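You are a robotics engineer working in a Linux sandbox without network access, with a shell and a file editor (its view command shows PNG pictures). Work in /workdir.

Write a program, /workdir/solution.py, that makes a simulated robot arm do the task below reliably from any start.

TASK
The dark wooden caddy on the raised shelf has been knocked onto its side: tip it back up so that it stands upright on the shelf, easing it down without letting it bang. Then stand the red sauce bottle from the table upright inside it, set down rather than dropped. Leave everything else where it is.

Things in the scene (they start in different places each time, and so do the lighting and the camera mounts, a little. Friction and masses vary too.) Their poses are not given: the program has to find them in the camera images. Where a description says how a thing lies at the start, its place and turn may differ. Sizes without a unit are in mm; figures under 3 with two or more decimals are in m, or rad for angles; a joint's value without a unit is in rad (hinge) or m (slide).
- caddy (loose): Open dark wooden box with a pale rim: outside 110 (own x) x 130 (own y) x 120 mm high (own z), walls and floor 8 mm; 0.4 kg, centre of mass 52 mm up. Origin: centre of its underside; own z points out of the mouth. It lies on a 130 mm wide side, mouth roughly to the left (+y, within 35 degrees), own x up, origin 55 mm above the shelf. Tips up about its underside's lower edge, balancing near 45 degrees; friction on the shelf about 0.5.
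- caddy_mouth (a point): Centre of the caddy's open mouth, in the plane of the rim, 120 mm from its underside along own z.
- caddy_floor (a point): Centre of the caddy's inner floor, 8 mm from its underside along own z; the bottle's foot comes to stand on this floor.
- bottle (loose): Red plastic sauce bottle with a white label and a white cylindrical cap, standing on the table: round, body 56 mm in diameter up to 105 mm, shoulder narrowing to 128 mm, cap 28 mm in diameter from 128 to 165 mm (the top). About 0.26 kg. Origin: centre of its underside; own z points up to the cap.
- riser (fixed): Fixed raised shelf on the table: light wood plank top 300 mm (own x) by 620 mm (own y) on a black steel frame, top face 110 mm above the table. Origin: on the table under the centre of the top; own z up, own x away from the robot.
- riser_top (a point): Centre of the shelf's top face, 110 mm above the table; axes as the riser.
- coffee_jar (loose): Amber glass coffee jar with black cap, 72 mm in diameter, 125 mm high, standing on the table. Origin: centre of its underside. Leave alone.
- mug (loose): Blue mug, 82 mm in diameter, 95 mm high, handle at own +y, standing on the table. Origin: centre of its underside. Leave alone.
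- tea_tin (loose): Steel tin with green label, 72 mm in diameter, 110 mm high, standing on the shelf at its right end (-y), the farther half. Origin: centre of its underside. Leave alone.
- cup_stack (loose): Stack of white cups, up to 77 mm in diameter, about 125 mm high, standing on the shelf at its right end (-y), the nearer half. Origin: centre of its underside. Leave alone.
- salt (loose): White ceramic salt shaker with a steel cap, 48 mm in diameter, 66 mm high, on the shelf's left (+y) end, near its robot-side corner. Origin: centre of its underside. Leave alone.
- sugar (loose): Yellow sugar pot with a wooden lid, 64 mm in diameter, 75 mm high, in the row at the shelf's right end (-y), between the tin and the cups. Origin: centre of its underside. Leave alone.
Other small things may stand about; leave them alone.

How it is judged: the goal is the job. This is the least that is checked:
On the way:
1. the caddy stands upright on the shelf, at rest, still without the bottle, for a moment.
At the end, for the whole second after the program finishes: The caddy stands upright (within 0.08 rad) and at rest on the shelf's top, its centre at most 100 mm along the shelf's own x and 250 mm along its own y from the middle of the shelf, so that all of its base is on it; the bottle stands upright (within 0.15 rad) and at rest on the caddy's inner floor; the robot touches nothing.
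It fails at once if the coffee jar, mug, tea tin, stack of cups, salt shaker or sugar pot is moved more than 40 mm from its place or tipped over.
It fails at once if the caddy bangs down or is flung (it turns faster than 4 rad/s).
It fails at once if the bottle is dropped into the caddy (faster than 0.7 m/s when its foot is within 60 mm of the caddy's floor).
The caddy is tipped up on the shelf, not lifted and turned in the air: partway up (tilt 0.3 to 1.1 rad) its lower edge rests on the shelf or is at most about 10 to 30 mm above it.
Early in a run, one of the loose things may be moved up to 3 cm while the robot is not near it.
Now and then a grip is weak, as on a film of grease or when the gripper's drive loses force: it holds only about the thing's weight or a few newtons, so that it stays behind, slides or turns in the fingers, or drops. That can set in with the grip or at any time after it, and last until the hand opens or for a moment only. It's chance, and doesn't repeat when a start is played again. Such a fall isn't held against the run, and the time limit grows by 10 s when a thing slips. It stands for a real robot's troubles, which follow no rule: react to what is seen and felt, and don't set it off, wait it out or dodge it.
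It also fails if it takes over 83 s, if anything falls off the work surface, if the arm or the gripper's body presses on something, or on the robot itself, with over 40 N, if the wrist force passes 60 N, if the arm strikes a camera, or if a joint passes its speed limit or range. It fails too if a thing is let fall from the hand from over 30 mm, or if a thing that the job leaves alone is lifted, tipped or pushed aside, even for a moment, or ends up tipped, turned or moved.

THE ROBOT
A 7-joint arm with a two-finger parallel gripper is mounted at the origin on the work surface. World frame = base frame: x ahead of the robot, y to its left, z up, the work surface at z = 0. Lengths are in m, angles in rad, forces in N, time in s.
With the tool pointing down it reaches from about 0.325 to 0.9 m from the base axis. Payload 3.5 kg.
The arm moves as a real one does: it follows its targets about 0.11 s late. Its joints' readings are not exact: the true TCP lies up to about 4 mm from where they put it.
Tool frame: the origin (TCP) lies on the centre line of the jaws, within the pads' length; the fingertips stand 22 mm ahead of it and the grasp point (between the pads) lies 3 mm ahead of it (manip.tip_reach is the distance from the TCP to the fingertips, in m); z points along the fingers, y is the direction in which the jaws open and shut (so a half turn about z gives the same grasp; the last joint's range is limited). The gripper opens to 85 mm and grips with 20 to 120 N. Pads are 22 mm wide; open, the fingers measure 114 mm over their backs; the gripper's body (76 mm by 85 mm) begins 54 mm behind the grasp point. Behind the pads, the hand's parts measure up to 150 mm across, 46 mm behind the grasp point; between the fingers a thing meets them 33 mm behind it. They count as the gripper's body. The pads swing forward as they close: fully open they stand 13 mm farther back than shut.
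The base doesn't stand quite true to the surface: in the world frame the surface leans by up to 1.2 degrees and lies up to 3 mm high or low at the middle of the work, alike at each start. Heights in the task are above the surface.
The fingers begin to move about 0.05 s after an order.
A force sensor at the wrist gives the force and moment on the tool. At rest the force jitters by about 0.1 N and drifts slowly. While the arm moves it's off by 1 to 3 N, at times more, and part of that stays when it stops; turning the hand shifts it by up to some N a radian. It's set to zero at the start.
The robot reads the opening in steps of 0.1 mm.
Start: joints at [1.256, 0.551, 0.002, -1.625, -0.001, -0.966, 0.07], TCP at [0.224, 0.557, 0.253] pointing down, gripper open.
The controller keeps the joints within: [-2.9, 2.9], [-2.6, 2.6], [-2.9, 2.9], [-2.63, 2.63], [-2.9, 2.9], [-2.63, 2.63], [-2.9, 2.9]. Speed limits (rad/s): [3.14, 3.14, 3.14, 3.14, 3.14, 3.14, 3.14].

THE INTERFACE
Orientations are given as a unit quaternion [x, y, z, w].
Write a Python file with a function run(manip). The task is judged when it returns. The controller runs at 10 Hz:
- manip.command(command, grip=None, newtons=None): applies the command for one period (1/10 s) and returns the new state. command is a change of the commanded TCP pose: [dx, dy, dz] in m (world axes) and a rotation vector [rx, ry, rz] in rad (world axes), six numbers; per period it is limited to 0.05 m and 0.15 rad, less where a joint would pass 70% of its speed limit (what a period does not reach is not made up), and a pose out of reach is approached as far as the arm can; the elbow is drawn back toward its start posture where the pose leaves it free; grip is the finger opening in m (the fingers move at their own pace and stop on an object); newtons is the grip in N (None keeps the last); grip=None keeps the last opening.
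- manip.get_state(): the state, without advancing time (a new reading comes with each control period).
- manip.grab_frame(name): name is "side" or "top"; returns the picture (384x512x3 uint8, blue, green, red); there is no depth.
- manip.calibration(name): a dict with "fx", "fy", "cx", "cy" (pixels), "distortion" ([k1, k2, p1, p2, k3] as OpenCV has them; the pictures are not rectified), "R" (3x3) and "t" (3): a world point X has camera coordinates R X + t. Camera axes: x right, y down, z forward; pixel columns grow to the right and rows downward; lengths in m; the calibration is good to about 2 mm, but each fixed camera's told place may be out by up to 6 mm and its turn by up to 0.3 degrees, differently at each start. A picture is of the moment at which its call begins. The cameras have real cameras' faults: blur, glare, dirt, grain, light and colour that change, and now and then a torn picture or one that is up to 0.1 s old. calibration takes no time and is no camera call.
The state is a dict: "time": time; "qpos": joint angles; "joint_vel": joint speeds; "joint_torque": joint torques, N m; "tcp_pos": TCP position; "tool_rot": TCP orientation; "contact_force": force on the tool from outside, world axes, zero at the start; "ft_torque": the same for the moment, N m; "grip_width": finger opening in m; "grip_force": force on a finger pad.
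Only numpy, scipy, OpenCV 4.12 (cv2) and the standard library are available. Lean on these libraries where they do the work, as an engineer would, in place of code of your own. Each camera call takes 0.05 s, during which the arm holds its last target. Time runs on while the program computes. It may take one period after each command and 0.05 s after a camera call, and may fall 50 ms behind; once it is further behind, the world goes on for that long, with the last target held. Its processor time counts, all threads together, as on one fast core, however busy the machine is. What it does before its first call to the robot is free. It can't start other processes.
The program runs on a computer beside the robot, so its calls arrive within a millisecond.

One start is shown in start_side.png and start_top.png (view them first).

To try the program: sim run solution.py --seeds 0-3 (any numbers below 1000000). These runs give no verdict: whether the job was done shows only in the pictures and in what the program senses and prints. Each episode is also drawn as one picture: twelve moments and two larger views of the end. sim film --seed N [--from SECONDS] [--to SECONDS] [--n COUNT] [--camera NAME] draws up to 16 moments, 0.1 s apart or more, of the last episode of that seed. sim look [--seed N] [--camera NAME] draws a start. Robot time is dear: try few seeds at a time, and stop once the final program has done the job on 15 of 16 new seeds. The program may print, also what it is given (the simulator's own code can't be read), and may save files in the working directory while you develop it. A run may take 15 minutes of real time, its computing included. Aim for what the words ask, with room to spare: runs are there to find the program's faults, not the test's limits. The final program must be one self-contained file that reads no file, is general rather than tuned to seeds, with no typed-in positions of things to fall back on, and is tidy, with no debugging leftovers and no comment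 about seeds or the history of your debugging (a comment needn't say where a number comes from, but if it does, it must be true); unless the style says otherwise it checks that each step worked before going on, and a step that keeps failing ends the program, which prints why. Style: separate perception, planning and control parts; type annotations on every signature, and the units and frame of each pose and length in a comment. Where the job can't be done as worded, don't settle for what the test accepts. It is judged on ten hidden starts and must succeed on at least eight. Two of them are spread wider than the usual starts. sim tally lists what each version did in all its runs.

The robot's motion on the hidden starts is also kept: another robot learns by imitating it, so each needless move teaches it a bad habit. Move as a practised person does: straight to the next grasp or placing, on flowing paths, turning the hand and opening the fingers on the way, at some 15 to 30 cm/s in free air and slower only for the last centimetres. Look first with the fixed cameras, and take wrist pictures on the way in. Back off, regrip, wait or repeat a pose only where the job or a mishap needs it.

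View /workdir/start_side.png

View /workdir/start_top.png

```bash
cd /workdir; ls -la; sim --help; sim run --help; sim look --help; sim film --help; nproc; python3 -V
```

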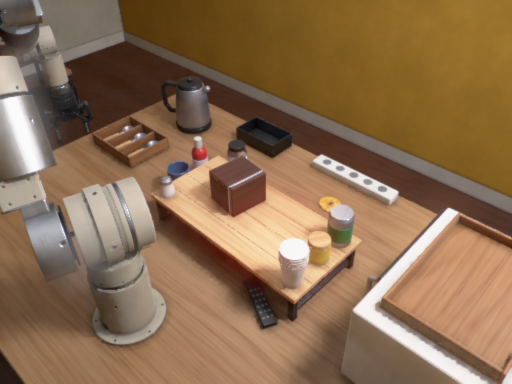

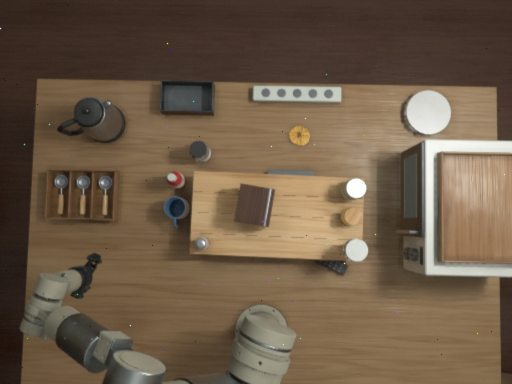

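```text
total 492
drwxr-xr-x  3 agent agent   4096 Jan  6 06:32 .
drwxr-xr-x 23 root  root    4096 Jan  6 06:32 ..
drwxr-xr-x  2 agent agent   4096 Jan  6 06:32 pics
-rw-r--r--  1 agent agent 250481 Jan  1  1970 start_side.png
-rw-r--r--  1 agent agent 234030 Jan  1  1970 start_top.png
usage: sim [-h] {run,look,film,tally} ...

positional arguments:
  {run,look,film,tally}

options:
  -h, --help            show this help message and exit
usage: sim run [-h] [--seeds SEEDS] [--film] program

positional arguments:
  program

options:
  -h, --help     show this help message and exit
  --seeds SEEDS
  --film
usage: sim look [-h] [--seed SEED] [--camera CAMERA]

options:
  -h, --help       show this help message and exit
  --seed SEED
  --camera CAMERA
usage: sim film [-h] [--seed SEED] [--from START] [--to STOP] [--n N]
                [--camera CAMERA]

options:
  -h, --help       show this help message and exit
  --seed SEED
  --from START
  --to STOP
  --n N
  --camera CAMERA
4
Python 3.13.15
```

```bash
cd /workdir; sim tally; for s in 0 1 2; do sim look --seed $s; done; ls -la pics; python3 -c "import matplotlib; print(matplotlib.__version__)"; pip list 2>/dev/null
```

```text
no runs yet
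picture: /workdir/pics/look_1.png
picture: /workdir/pics/look_2.png
picture: /workdir/pics/look_3.png
total 712
drwxr-xr-x 2 agent agent   4096 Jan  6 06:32 .
drwxr-xr-x 3 agent agent   4096 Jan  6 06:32 ..
-rw-r--r-- 1 agent agent 241745 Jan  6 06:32 look_1.png
-rw-r--r-- 1 agent agent 228217 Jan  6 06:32 look_2.png
-rw-r--r-- 1 agent agent 242343 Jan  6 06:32 look_3.png
Traceback (most recent call last):
  File "<string>", line 1, in <module>
    import matplotlib; print(matplotlib.__version__)
    ^^^^^^^^^^^^^^^^^
ModuleNotFoundError: No module named 'matplotlib'
```

```bash
cd /workdir; mkdir -p dev data; cat > dev/cap.py <<'E'
import pickle, os, numpy as np, time
def run(manip):
    d={'cal':{n:manip.calibration(n) for n in ('side','top')},'state':manip.get_state(),'side':[],'top':[]}
    for i in range(3):
        for n in ('side','top'): d[n].append(manip.grab_frame(n))
    k=len([f for f in os.listdir('/workdir/data') if f.startswith('cap')])
    pickle.dump(d,open(f'/workdir/data/cap{k}.pkl','wb'))
    print(k, manip.tip_reach, [a for a in dir(manip) if a[0]!='_'])
    if k==0: print(d['cal'],d['state'])
E
sim run dev/cap.py --seeds 0-0; ls data
```

View /workdir/pics/look_1.png

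```text
seed 0: ran (1.6 s)
  peaks (forces smoothed over 0.04 s; joint_speed as a share of its limit): {'wrist_N': 0.26, 'joint_speed': 0.0}
  printed:
    0 0.022 ['Unreachable', 'calibration', 'command', 'get_state', 'grab_frame', 'tip_reach']
    {'side': {'fx': 484.5333333333333, 'fy': 484.0853333333333, 'cx': 256.108, 'cy': 187.148, 'distortion': array([0., 0., 0., 0., 0.]), 'R': array([[ 0.69724538, -0.71635699,  0.02610644],
           [-0.43520695, -0.45197316, -0.77866243],
           [ 0.56959968,  0.53155707, -0.62689974]]), 't': array([-0.35916568,  0.33373508,  1.34332762])}, 'top': {'fx': 488.384, 'fy': 488.15999999999997, 'cx': 255.15866666666668, 'cy': 190.46533333333335, 'distortion': array([0., 0., 0., 0., 0.]), 'R': array([[-0.00744335, -0.99981302,  0.01784734],
           [-0.99524043,  0.00567271, -0.09728469],
           [ 0.09716525, -0.01848652, -0.99509656]]), 't': array([0.02699919, 0.54523193, 1.8098501 ])}} {'time': 0.0, 'qpos': array([ 1.25563104e+00,  5.60110238e-01,  3.13217832e-03, -1.62454997e+00,
            2.89195478e-05, -9.65632945e-01,  7.03370835e-02]), 'joint_vel': array([-0.00507409, -0.00119198, -0.00359713,  0.00129875,  0.00076972,
            0.00457521, -0.00029458]), 'joint_torque': array([ 5.00381231e-01, -6.55641360e+01, -5.15647266e+00,  1.90239224e+01,
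           -1.18871471e+00, -6.39460300e-03,  1.56418298e-02]), 'tcp_pos': array([0.22300055, 0.55620804, 0.24792517]), 'tool_rot': array([ 0.82862049,  0.55979323, -0.00394487,  0.00201621]), 'contact_force': array([0., 0., 0.]), 'ft_torque': array([-0.00435884, -0.00281946, -0.00655639]), 'grip_force': 0.0, 'grip_width': 0.085358}
1 run
cap0.pkl
```

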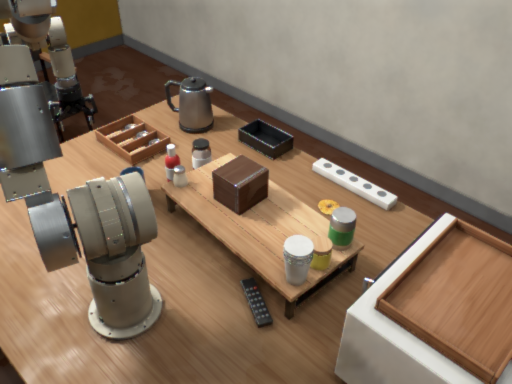

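```bash
cd /workdir; sim run dev/cap.py --seeds 1-23 | grep -v -e peaks -e printed | head -60; cat > dev/mont.py <<'E'
import pickle,cv2,numpy as np,sys
ks=range(int(sys.argv[1]),int(sys.argv[2]))
T=[];S=[]
for k in ks:
    d=pickle.load(open(f'data/cap{k}.pkl','rb'))
    T.append(cv2.resize(d['top'][0][110:300,130:390],None,fx=2,fy=2,interpolation=cv2.INTER_CUBIC))
    S.append(cv2.resize(d['side'][0][110:320,120:380],None,fx=2,fy=2,interpolation=cv2.INTER_CUBIC))
for n,L in (('top',T),('side',S)):
    cv2.imwrite(f'pics/m_{n}.png',np.vstack([np.hstack(L[i:i+3]) for i in range(0,len(L),3)]))
E
python3 dev/mont.py 0 12
```

View /workdir/pics/m_top.png

View /workdir/pics/m_side.png

```text
seed 1: ran (1.6 s)
    2 0.022 ['Unreachable', 'calibration', 'command', 'get_state', 'grab_frame', 'tip_reach']
seed 2: ran (1.6 s)
    1 0.022 ['Unreachable', 'calibration', 'command', 'get_state', 'grab_frame', 'tip_reach']
seed 3: ran (1.6 s)
    4 0.022 ['Unreachable', 'calibration', 'command', 'get_state', 'grab_frame', 'tip_reach']
seed 4: ran (1.6 s)
    3 0.022 ['Unreachable', 'calibration', 'command', 'get_state', 'grab_frame', 'tip_reach']
seed 5: ran (1.6 s)
    6 0.022 ['Unreachable', 'calibration', 'command', 'get_state', 'grab_frame', 'tip_reach']
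seed 6: ran (1.6 s)
    5 0.022 ['Unreachable', 'calibration', 'command', 'get_state', 'grab_frame', 'tip_reach']
seed 7: ran (1.6 s)
    8 0.022 ['Unreachable', 'calibration', 'command', 'get_state', 'grab_frame', 'tip_reach']
seed 8: ran (1.6 s)
    7 0.022 ['Unreachable', 'calibration', 'command', 'get_state', 'grab_frame', 'tip_reach']
seed 9: ran (1.6 s)
    9 0.022 ['Unreachable', 'calibration', 'command', 'get_state', 'grab_frame', 'tip_reach']
seed 10: ran (1.6 s)
    10 0.022 ['Unreachable', 'calibration', 'command', 'get_state', 'grab_frame', 'tip_reach']
seed 11: ran (1.6 s)
    12 0.022 ['Unreachable', 'calibration', 'command', 'get_state', 'grab_frame', 'tip_reach']
seed 12: ran (1.6 s)
    11 0.022 ['Unreachable', 'calibration', 'command', 'get_state', 'grab_frame', 'tip_reach']
seed 13: ran (1.6 s)
    13 0.022 ['Unreachable', 'calibration', 'command', 'get_state', 'grab_frame', 'tip_reach']
seed 14: ran (1.6 s)
    14 0.022 ['Unreachable', 'calibration', 'command', 'get_state', 'grab_frame', 'tip_reach']
seed 15: ran (1.6 s)
    16 0.022 ['Unreachable', 'calibration', 'command', 'get_state', 'grab_frame', 'tip_reach']
seed 16: ran (1.6 s)
    15 0.022 ['Unreachable', 'calibration', 'command', 'get_state', 'grab_frame', 'tip_reach']
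seed 17: ran (1.6 s)
    17 0.022 ['Unreachable', 'calibration', 'command', 'get_state', 'grab_frame', 'tip_reach']
seed 18: ran (1.6 s)
    18 0.022 ['Unreachable', 'calibration', 'command', 'get_state', 'grab_frame', 'tip_reach']
seed 19: ran (1.6 s)
    20 0.022 ['Unreachable', 'calibration', 'command', 'get_state', 'grab_frame', 'tip_reach']
seed 20: ran (1.6 s)
    19 0.022 ['Unreachable', 'calibration', 'command', 'get_state', 'grab_frame', 'tip_reach']
seed 21: ran (1.6 s)
    21 0.022 ['Unreachable', 'calibration', 'command', 'get_state', 'grab_frame', 'tip_reach']
seed 22: ran (1.6 s)
    22 0.022 ['Unreachable', 'calibration', 'command', 'get_state', 'grab_frame', 'tip_reach']
seed 23: ran (1.6 s)
    23 0.022 ['Unreachable', 'calibration', 'command', 'get_state', 'grab_frame', 'tip_reach']
23 run
```

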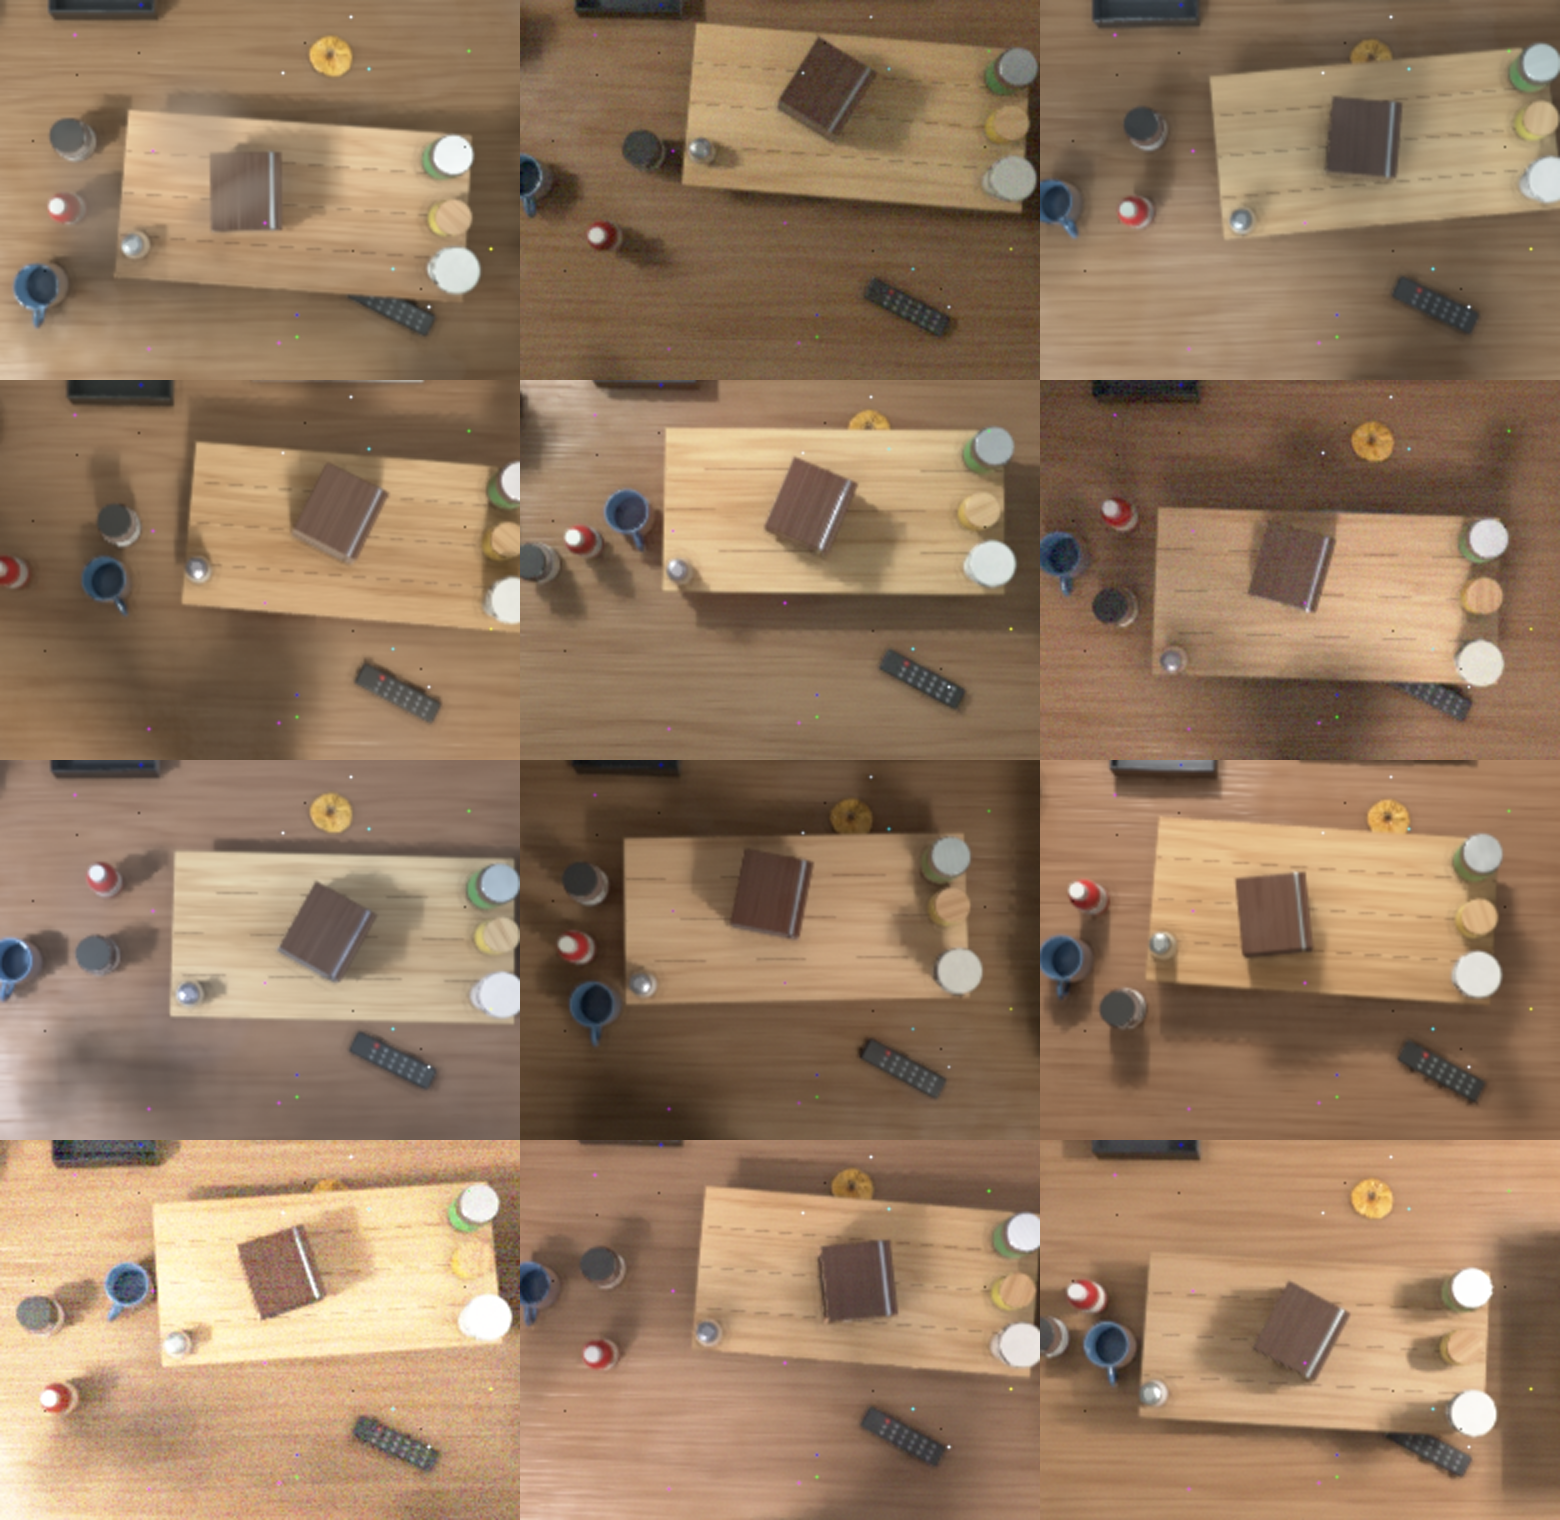

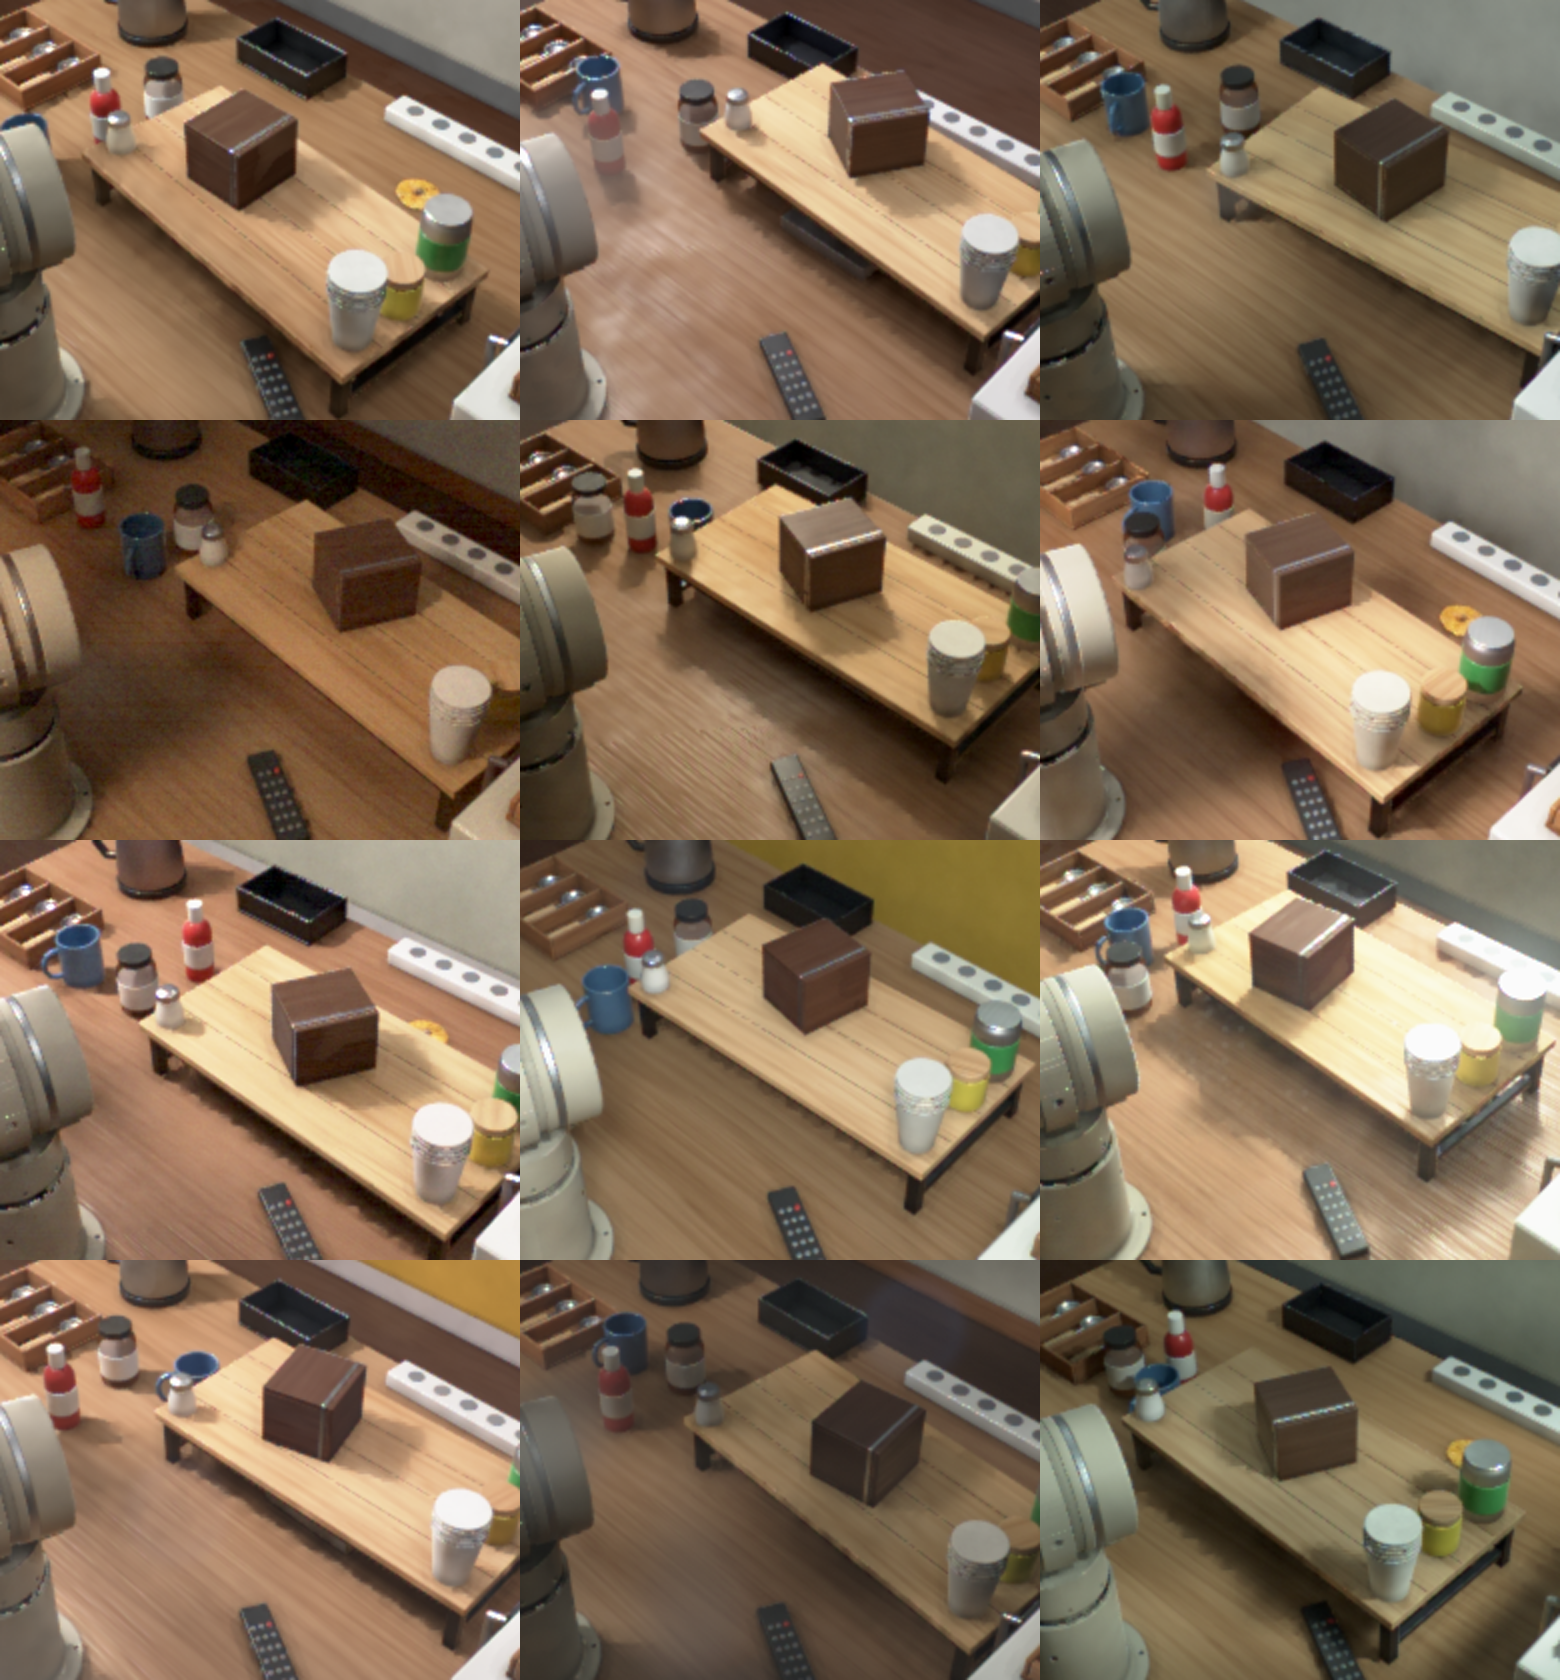

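```bash
cd /workdir; cat > dev/z.py <<'E'
import pickle,cv2,numpy as np
d=pickle.load(open('data/cap4.pkl','rb'))
a=cv2.resize(np.mean(d['top'],0).astype('uint8')[130:220,230:320],None,fx=8,fy=8,interpolation=cv2.INTER_CUBIC)
b=cv2.resize(np.mean(d['side'],0).astype('uint8')[130:220,230:320],None,fx=8,fy=8,interpolation=cv2.INTER_CUBIC)
c=cv2.resize(np.mean(d['top'],0).astype('uint8')[204:384,0:180],None,fx=4,fy=4,interpolation=cv2.INTER_CUBIC)
e=cv2.resize(np.mean(d['side'],0).astype('uint8')[0:180,0:180],None,fx=4,fy=4,interpolation=cv2.INTER_CUBIC)
cv2.imwrite('pics/z.png',np.vstack([np.hstack([a,b]),np.hstack([c,e])]))
for k in range(24):
    d=pickle.load(open(f'data/cap{k}.pkl','rb'))
    print(k,[(np.round(-c['R'].T@c['t'],3),round(c['fx'],1),c['distortion'].any()) for c in d['cal'].values()],d['state']['tcp_pos'].round(4),d['state']['qpos'].round(3))
E
python3 dev/z.py
```

View /workdir/pics/z.png

```text
0 [(array([-0.369, -0.821,  1.111]), 484.5, np.False_), (array([0.367, 0.057, 1.854]), 488.4, np.False_)] [0.223  0.5562 0.2479] [ 1.256  0.56   0.003 -1.625  0.    -0.966  0.07 ]
1 [(array([-0.374, -0.802,  1.149]), 484.5, np.False_), (array([0.36 , 0.085, 1.882]), 488.4, np.False_)] [0.223  0.5562 0.2479] [ 1.256  0.56   0.003 -1.625  0.    -0.966  0.07 ]
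2 [(array([-0.37 , -0.806,  1.127]), 484.5, np.False_), (array([0.348, 0.068, 1.875]), 488.4, np.False_)] [0.223  0.5562 0.2479] [ 1.256  0.56   0.003 -1.625  0.    -0.966  0.07 ]
3 [(array([-0.355, -0.834,  1.142]), 484.5, np.False_), (array([0.351, 0.056, 1.876]), 488.4, np.False_)] [0.223  0.5562 0.2479] [ 1.256  0.56   0.003 -1.625  0.    -0.966  0.07 ]
4 [(array([-0.39 , -0.797,  1.111]), 484.5, np.False_), (array([0.374, 0.069, 1.881]), 488.4, np.False_)] [0.223  0.5562 0.2479] [ 1.256  0.56   0.003 -1.625  0.    -0.966  0.07 ]
5 [(array([-0.369, -0.818,  1.125]), 484.5, np.False_), (array([0.387, 0.053, 1.868]), 488.4, np.False_)] [0.223  0.5562 0.2479] [ 1.256  0.56   0.003 -1.625  0.    -0.966  0.07 ]
6 [(array([-0.388, -0.808,  1.13 ]), 484.5, np.False_), (array([0.36 , 0.079, 1.865]), 488.4, np.False_)] [0.223  0.5562 0.2479] [ 1.256  0.56   0.003 -1.625  0.    -0.966  0.07 ]
7 [(array([-0.356, -0.817,  1.151]), 484.5, np.False_), (array([0.38 , 0.076, 1.871]), 488.4, np.False_)] [0.223  0.5562 0.2479] [ 1.256  0.56   0.003 -1.625  0.    -0.966  0.07 ]
8 [(array([-0.387, -0.824,  1.131]), 484.5, np.False_), (array([0.348, 0.059, 1.858]), 488.4, np.False_)] [0.223  0.5562 0.2479] [ 1.256  0.56   0.003 -1.625  0.    -0.966  0.07 ]
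9 [(array([-0.357, -0.804,  1.134]), 484.5, np.False_), (array([0.36 , 0.068, 1.879]), 488.4, np.False_)] [0.223  0.5563 0.2479] [ 1.256  0.56   0.003 -1.625  0.    -0.966  0.07 ]
10 [(array([-0.355, -0.8  ,  1.149]), 484.5, np.False_), (array([0.386, 0.061, 1.884]), 488.4, np.False_)] [0.223  0.5562 0.2479] [ 1.256  0.56   0.003 -1.625  0.    -0.966  0.07 ]
11 [(array([-0.387, -0.802,  1.144]), 484.5, np.False_), (array([0.368, 0.077, 1.867]), 488.4, np.False_)] [0.223  0.5562 0.2479] [ 1.256  0.56   0.003 -1.625  0.    -0.966  0.07 ]
12 [(array([-0.363, -0.822,  1.154]), 484.5, np.False_), (array([0.356, 0.06 , 1.885]), 488.4, np.False_)] [0.223  0.5562 0.2479] [ 1.256  0.56   0.003 -1.625  0.    -0.966  0.07 ]
13 [(array([-0.382, -0.815,  1.142]), 484.5, np.False_), (array([0.384, 0.065, 1.881]), 488.4, np.False_)] [0.223  0.5562 0.2479] [ 1.256  0.56   0.003 -1.625  0.    -0.966  0.07 ]
14 [(array([-0.378, -0.823,  1.129]), 484.5, np.False_), (array([0.38 , 0.068, 1.872]), 488.4, np.False_)] [0.223  0.5562 0.2479] [ 1.256  0.56   0.003 -1.625  0.    -0.966  0.07 ]
15 [(array([-0.353, -0.832,  1.116]), 484.5, np.False_), (array([0.359, 0.047, 1.876]), 488.4, np.False_)] [0.223  0.5562 0.2479] [ 1.256  0.56   0.003 -1.625  0.    -0.966  0.07 ]
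16 [(array([-0.375, -0.808,  1.141]), 484.5, np.False_), (array([0.357, 0.072, 1.88 ]), 488.4, np.False_)] [0.223  0.5562 0.2479] [ 1.256  0.56   0.003 -1.625  0.    -0.966  0.07 ]
17 [(array([-0.374, -0.829,  1.115]), 484.5, np.False_), (array([0.387, 0.08 , 1.865]), 488.4, np.False_)] [0.223  0.5562 0.2479] [ 1.256  0.56   0.003 -1.625  0.    -0.966  0.07 ]
18 [(array([-0.381, -0.809,  1.145]), 484.5, np.False_), (array([0.37 , 0.051, 1.876]), 488.4, np.False_)] [0.223  0.5562 0.2479] [ 1.256  0.56   0.003 -1.625  0.    -0.966  0.07 ]
19 [(array([-0.381, -0.83 ,  1.122]), 484.5, np.False_), (array([0.382, 0.085, 1.88 ]), 488.4, np.False_)] [0.223  0.5562 0.2479] [ 1.256  0.56   0.003 -1.625  0.    -0.966  0.07 ]
20 [(array([-0.37 , -0.818,  1.133]), 484.5, np.False_), (array([0.382, 0.06 , 1.875]), 488.4, np.False_)] [0.223  0.5562 0.2479] [ 1.256  0.56   0.003 -1.625  0.    -0.966  0.07 ]
21 [(array([-0.378, -0.807,  1.129]), 484.5, np.False_), (array([0.381, 0.084, 1.864]), 488.4, np.False_)] [0.223  0.5562 0.2479] [ 1.256  0.56   0.003 -1.625  0.    -0.966  0.07 ]
22 [(array([-0.373, -0.819,  1.133]), 484.5, np.False_), (array([0.354, 0.056, 1.852]), 488.4, np.False_)] [0.223  0.5562 0.2479] [ 1.256  0.56   0.003 -1.625  0.    -0.966  0.07 ]
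23 [(array([-0.385, -0.824,  1.141]), 484.5, np.False_), (array([0.371, 0.072, 1.886]), 488.4, np.False_)] [0.223  0.5562 0.2479] [ 1.256  0.56   0.003 -1.625  0.    -0.966  0.07 ]
```

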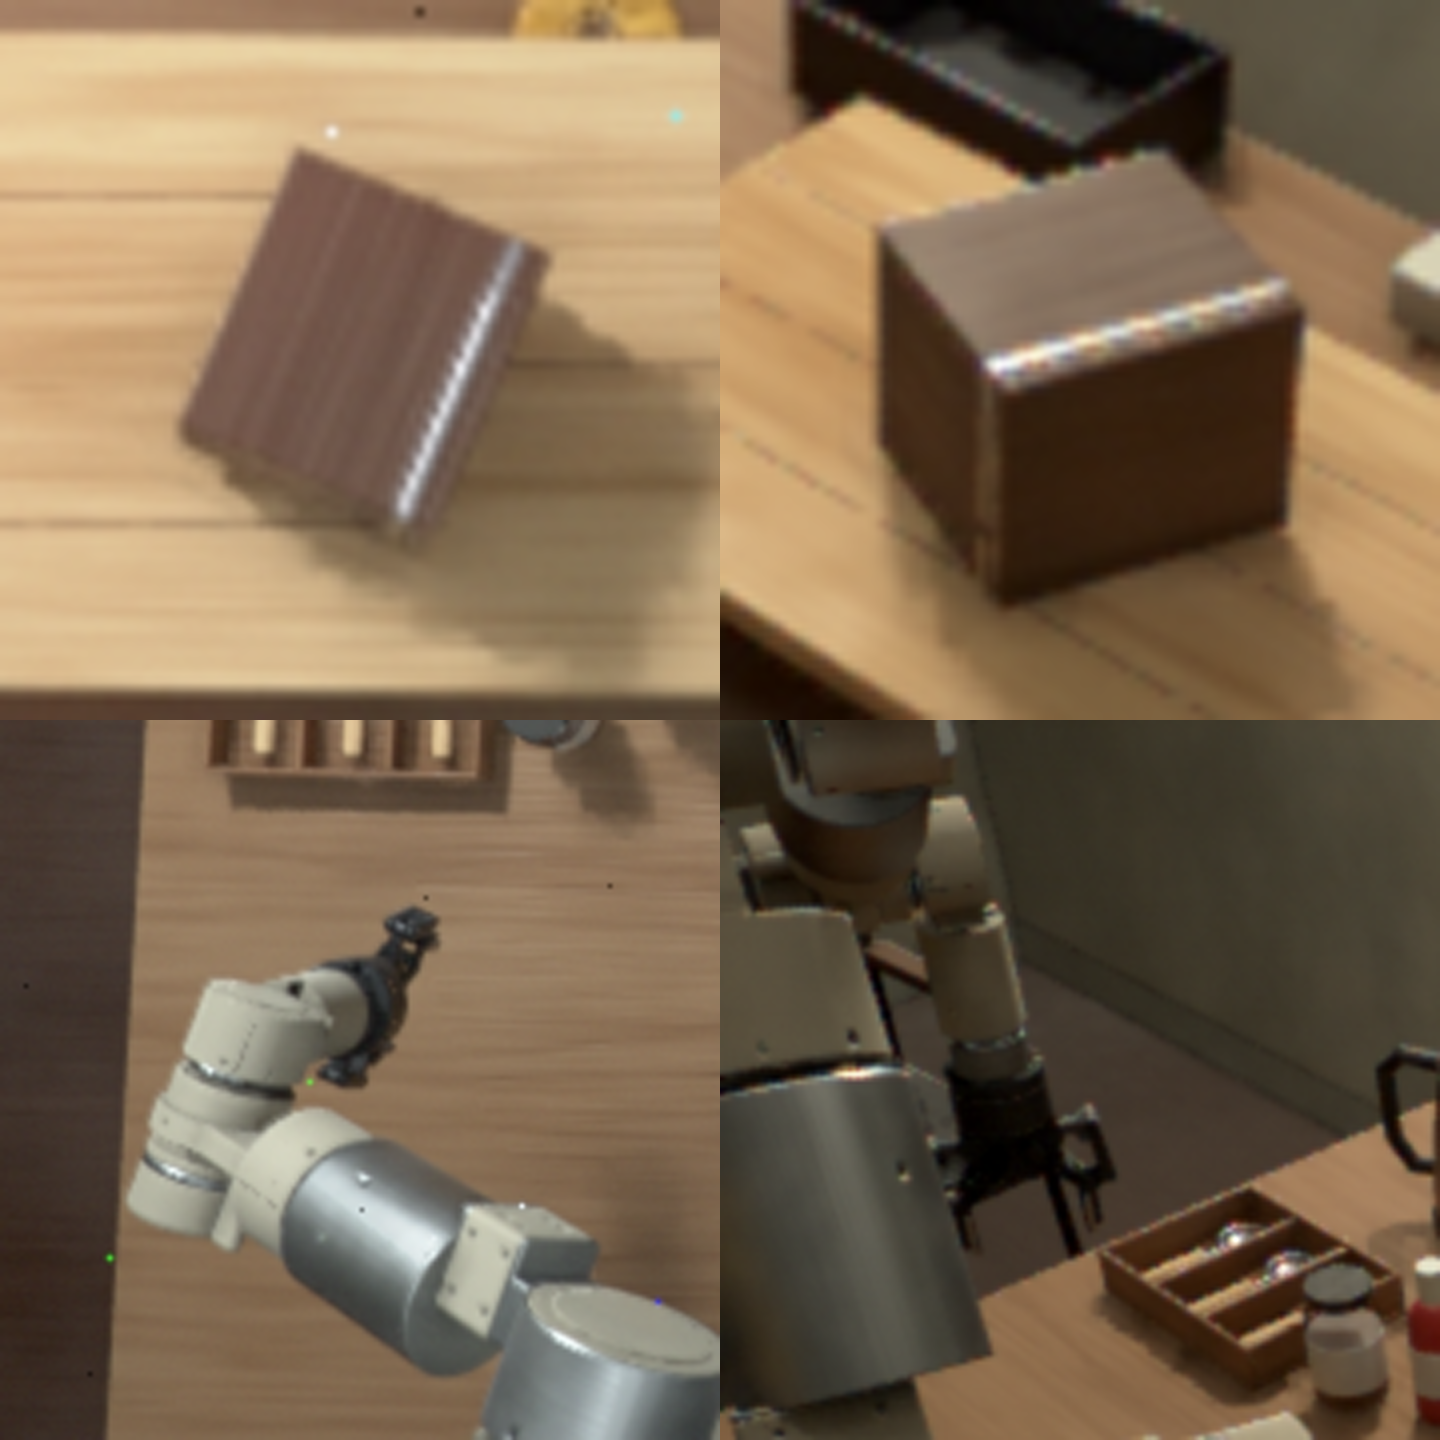

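```bash
cd /workdir; cat > dev/com.py <<'E'
import pickle,cv2,numpy as np
def load(k): return pickle.load(open(f'/workdir/data/cap{k}.pkl','rb'))
def proj(c,P):
    Q=P@c['R'].T+c['t']; return np.stack([c['fx']*Q[...,0]/Q[...,2]+c['cx'],c['fy']*Q[...,1]/Q[...,2]+c['cy']],-1)
def rect(img,c,z,x0,x1,y0,y1,s):
    xs=np.arange(x1,x0,-s);ys=np.arange(y1,y0,-s)
    X,Y=np.meshgrid(xs,ys,indexing='ij');uv=proj(c,np.stack([X,Y,np.full_like(X,z)],-1)).astype('float32')
    return cv2.remap(img,uv[...,0],uv[...,1],cv2.INTER_CUBIC)
E
cat > dev/bias.py <<'E'
from com import *
def feat(im):
    g=np.log(cv2.cvtColor(im,cv2.COLOR_BGR2GRAY).astype('float32')+10); g=cv2.GaussianBlur(g,(0,0),2)
    return np.hypot(cv2.Sobel(g,cv2.CV_32F,1,0),cv2.Sobel(g,cv2.CV_32F,0,1))
R={'strip':(0.03,0.88,1.1,-0.3,0.15),'tray':(0.04,0.45,0.75,0.55,0.9),'base':(0.01,-0.15,0.2,-0.15,0.15),'grip':(0.26,0.12,0.33,0.47,0.65)}
mont=[]
for cam in('top','side'):
  for n,r in R.items():
    ims=[rect(np.median(load(k)[cam],0).astype('uint8'),load(k)['cal'][cam],*r,0.001) for k in range(24)]
    mont.append(cv2.resize(np.mean(ims,0).astype('uint8'),(400,400)))
    F=[feat(i) for i in ims]; o=[]
    for f in F:
        m=cv2.matchTemplate(f,F[4][25:-25,25:-25],cv2.TM_CCOEFF_NORMED); o.append(cv2.minMaxLoc(m)[3])
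    o=np.array(o)[:,::-1]; o=o-np.median(o,0); print(cam,n,o.std(0).round(1)); print(o.T.astype(int))
cv2.imwrite('/workdir/pics/z.png',np.vstack([np.hstack(mont[:4]),np.hstack(mont[4:])]))
E
cd dev; python3 bias.py
```

View /workdir/pics/z.png

```text
top strip [5.7 5.2]
[[ -5  -8   8   3  -2   0   2   0  -5  -8   0   0   7 -14   0   4   1   7
    0   0  -8  -9   0   0]
 [  0   2 -10  -3   7   3   2   8   2   0  -4  -4   1  -6  -4   8  -4  -6
   -5   8  -6  -6   4   5]]
top tray [5.7 5.4]
[[ -6  -8   3   2   0   3  -1   1  -1  -9  -6  -2  12 -12   5   6   3   8
    1   3  -5  -8   0  -4]
 [  0   0  -8   0   8   5   3   8   5   0  -3  -3   5  -6  -1  12  -2  -5
   -1  10  -1  -9   3   4]]
top base [5.9 5.3]
[[ -3  -8   3  -2   0   7   0   5  -7 -10   2   0   7  -9   5   6  -1  12
   -1   5  -6  -4   0   0]
 [ -3   3  -7  -5   8   3   2   9   5  -2  -4  -3   5  -5   0   8   0  -4
   -5  14  -1  -5   2   2]]
top grip [5.2 4.4]
[[-5 -6  7 -1  0  3  0  2 -2 -8  0  0  9 -9  6  5  2  9 -1  4 -4 -4  0 -2]
 [ 0  2 -5  0  8  4  3  8  5  0  0 -1  4 -2  0  8  0 -3 -1 10  0 -5  2  4]]
side strip [8.9 6.4]
[[  8 -17   5   7  -2 -15 -27   4  -2   8   5   1  -7   5   0 -11   5  -3
   -3  -4  -2   8   0  10]
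 [  4  -6   9   4   6  -6  12  11  -8  -7 -10  -8  -6   4  -1   0   3  -2
   -9   3  -3   7   0   0]]
side tray [6.1 8.4]
[[  1 -18   0   1  -1 -16  -6   0   0   3   0   2  -8   0   1  -8   0  -1
   -7   0  -2   2  -3   9]
 [  2 -14  10   2  11 -10 -13  12  -7 -11 -14  -8 -13   0   3   0   4   0
  -14   6  -1   7  -7   4]]
side base [3.9 4.8]
[[  0 -10  -2   3  -5  -9  -2   0  -1   4   3   2  -5   1   0  -5   2  -1
    0  -4  -3   4   2   6]
 [  0  -1   7   3   4  -5  -3   9  -4  -5  -9  -1  -2   1   3   3   3   0
   -6   5   0   6  -1   4]]
side grip [ 9.1 11.5]
[[  4 -17  -5  -7   5 -14  -1  -6  13   0   1  10  -9   5   0 -13  -1   4
   -2   5  -1  18   2  21]
 [ 13 -21   1   7   4 -10 -19   7 -10  -7 -21  -5  -7   5  -3  16   2  16
  -12  19   6   4 -16  -1]]
```

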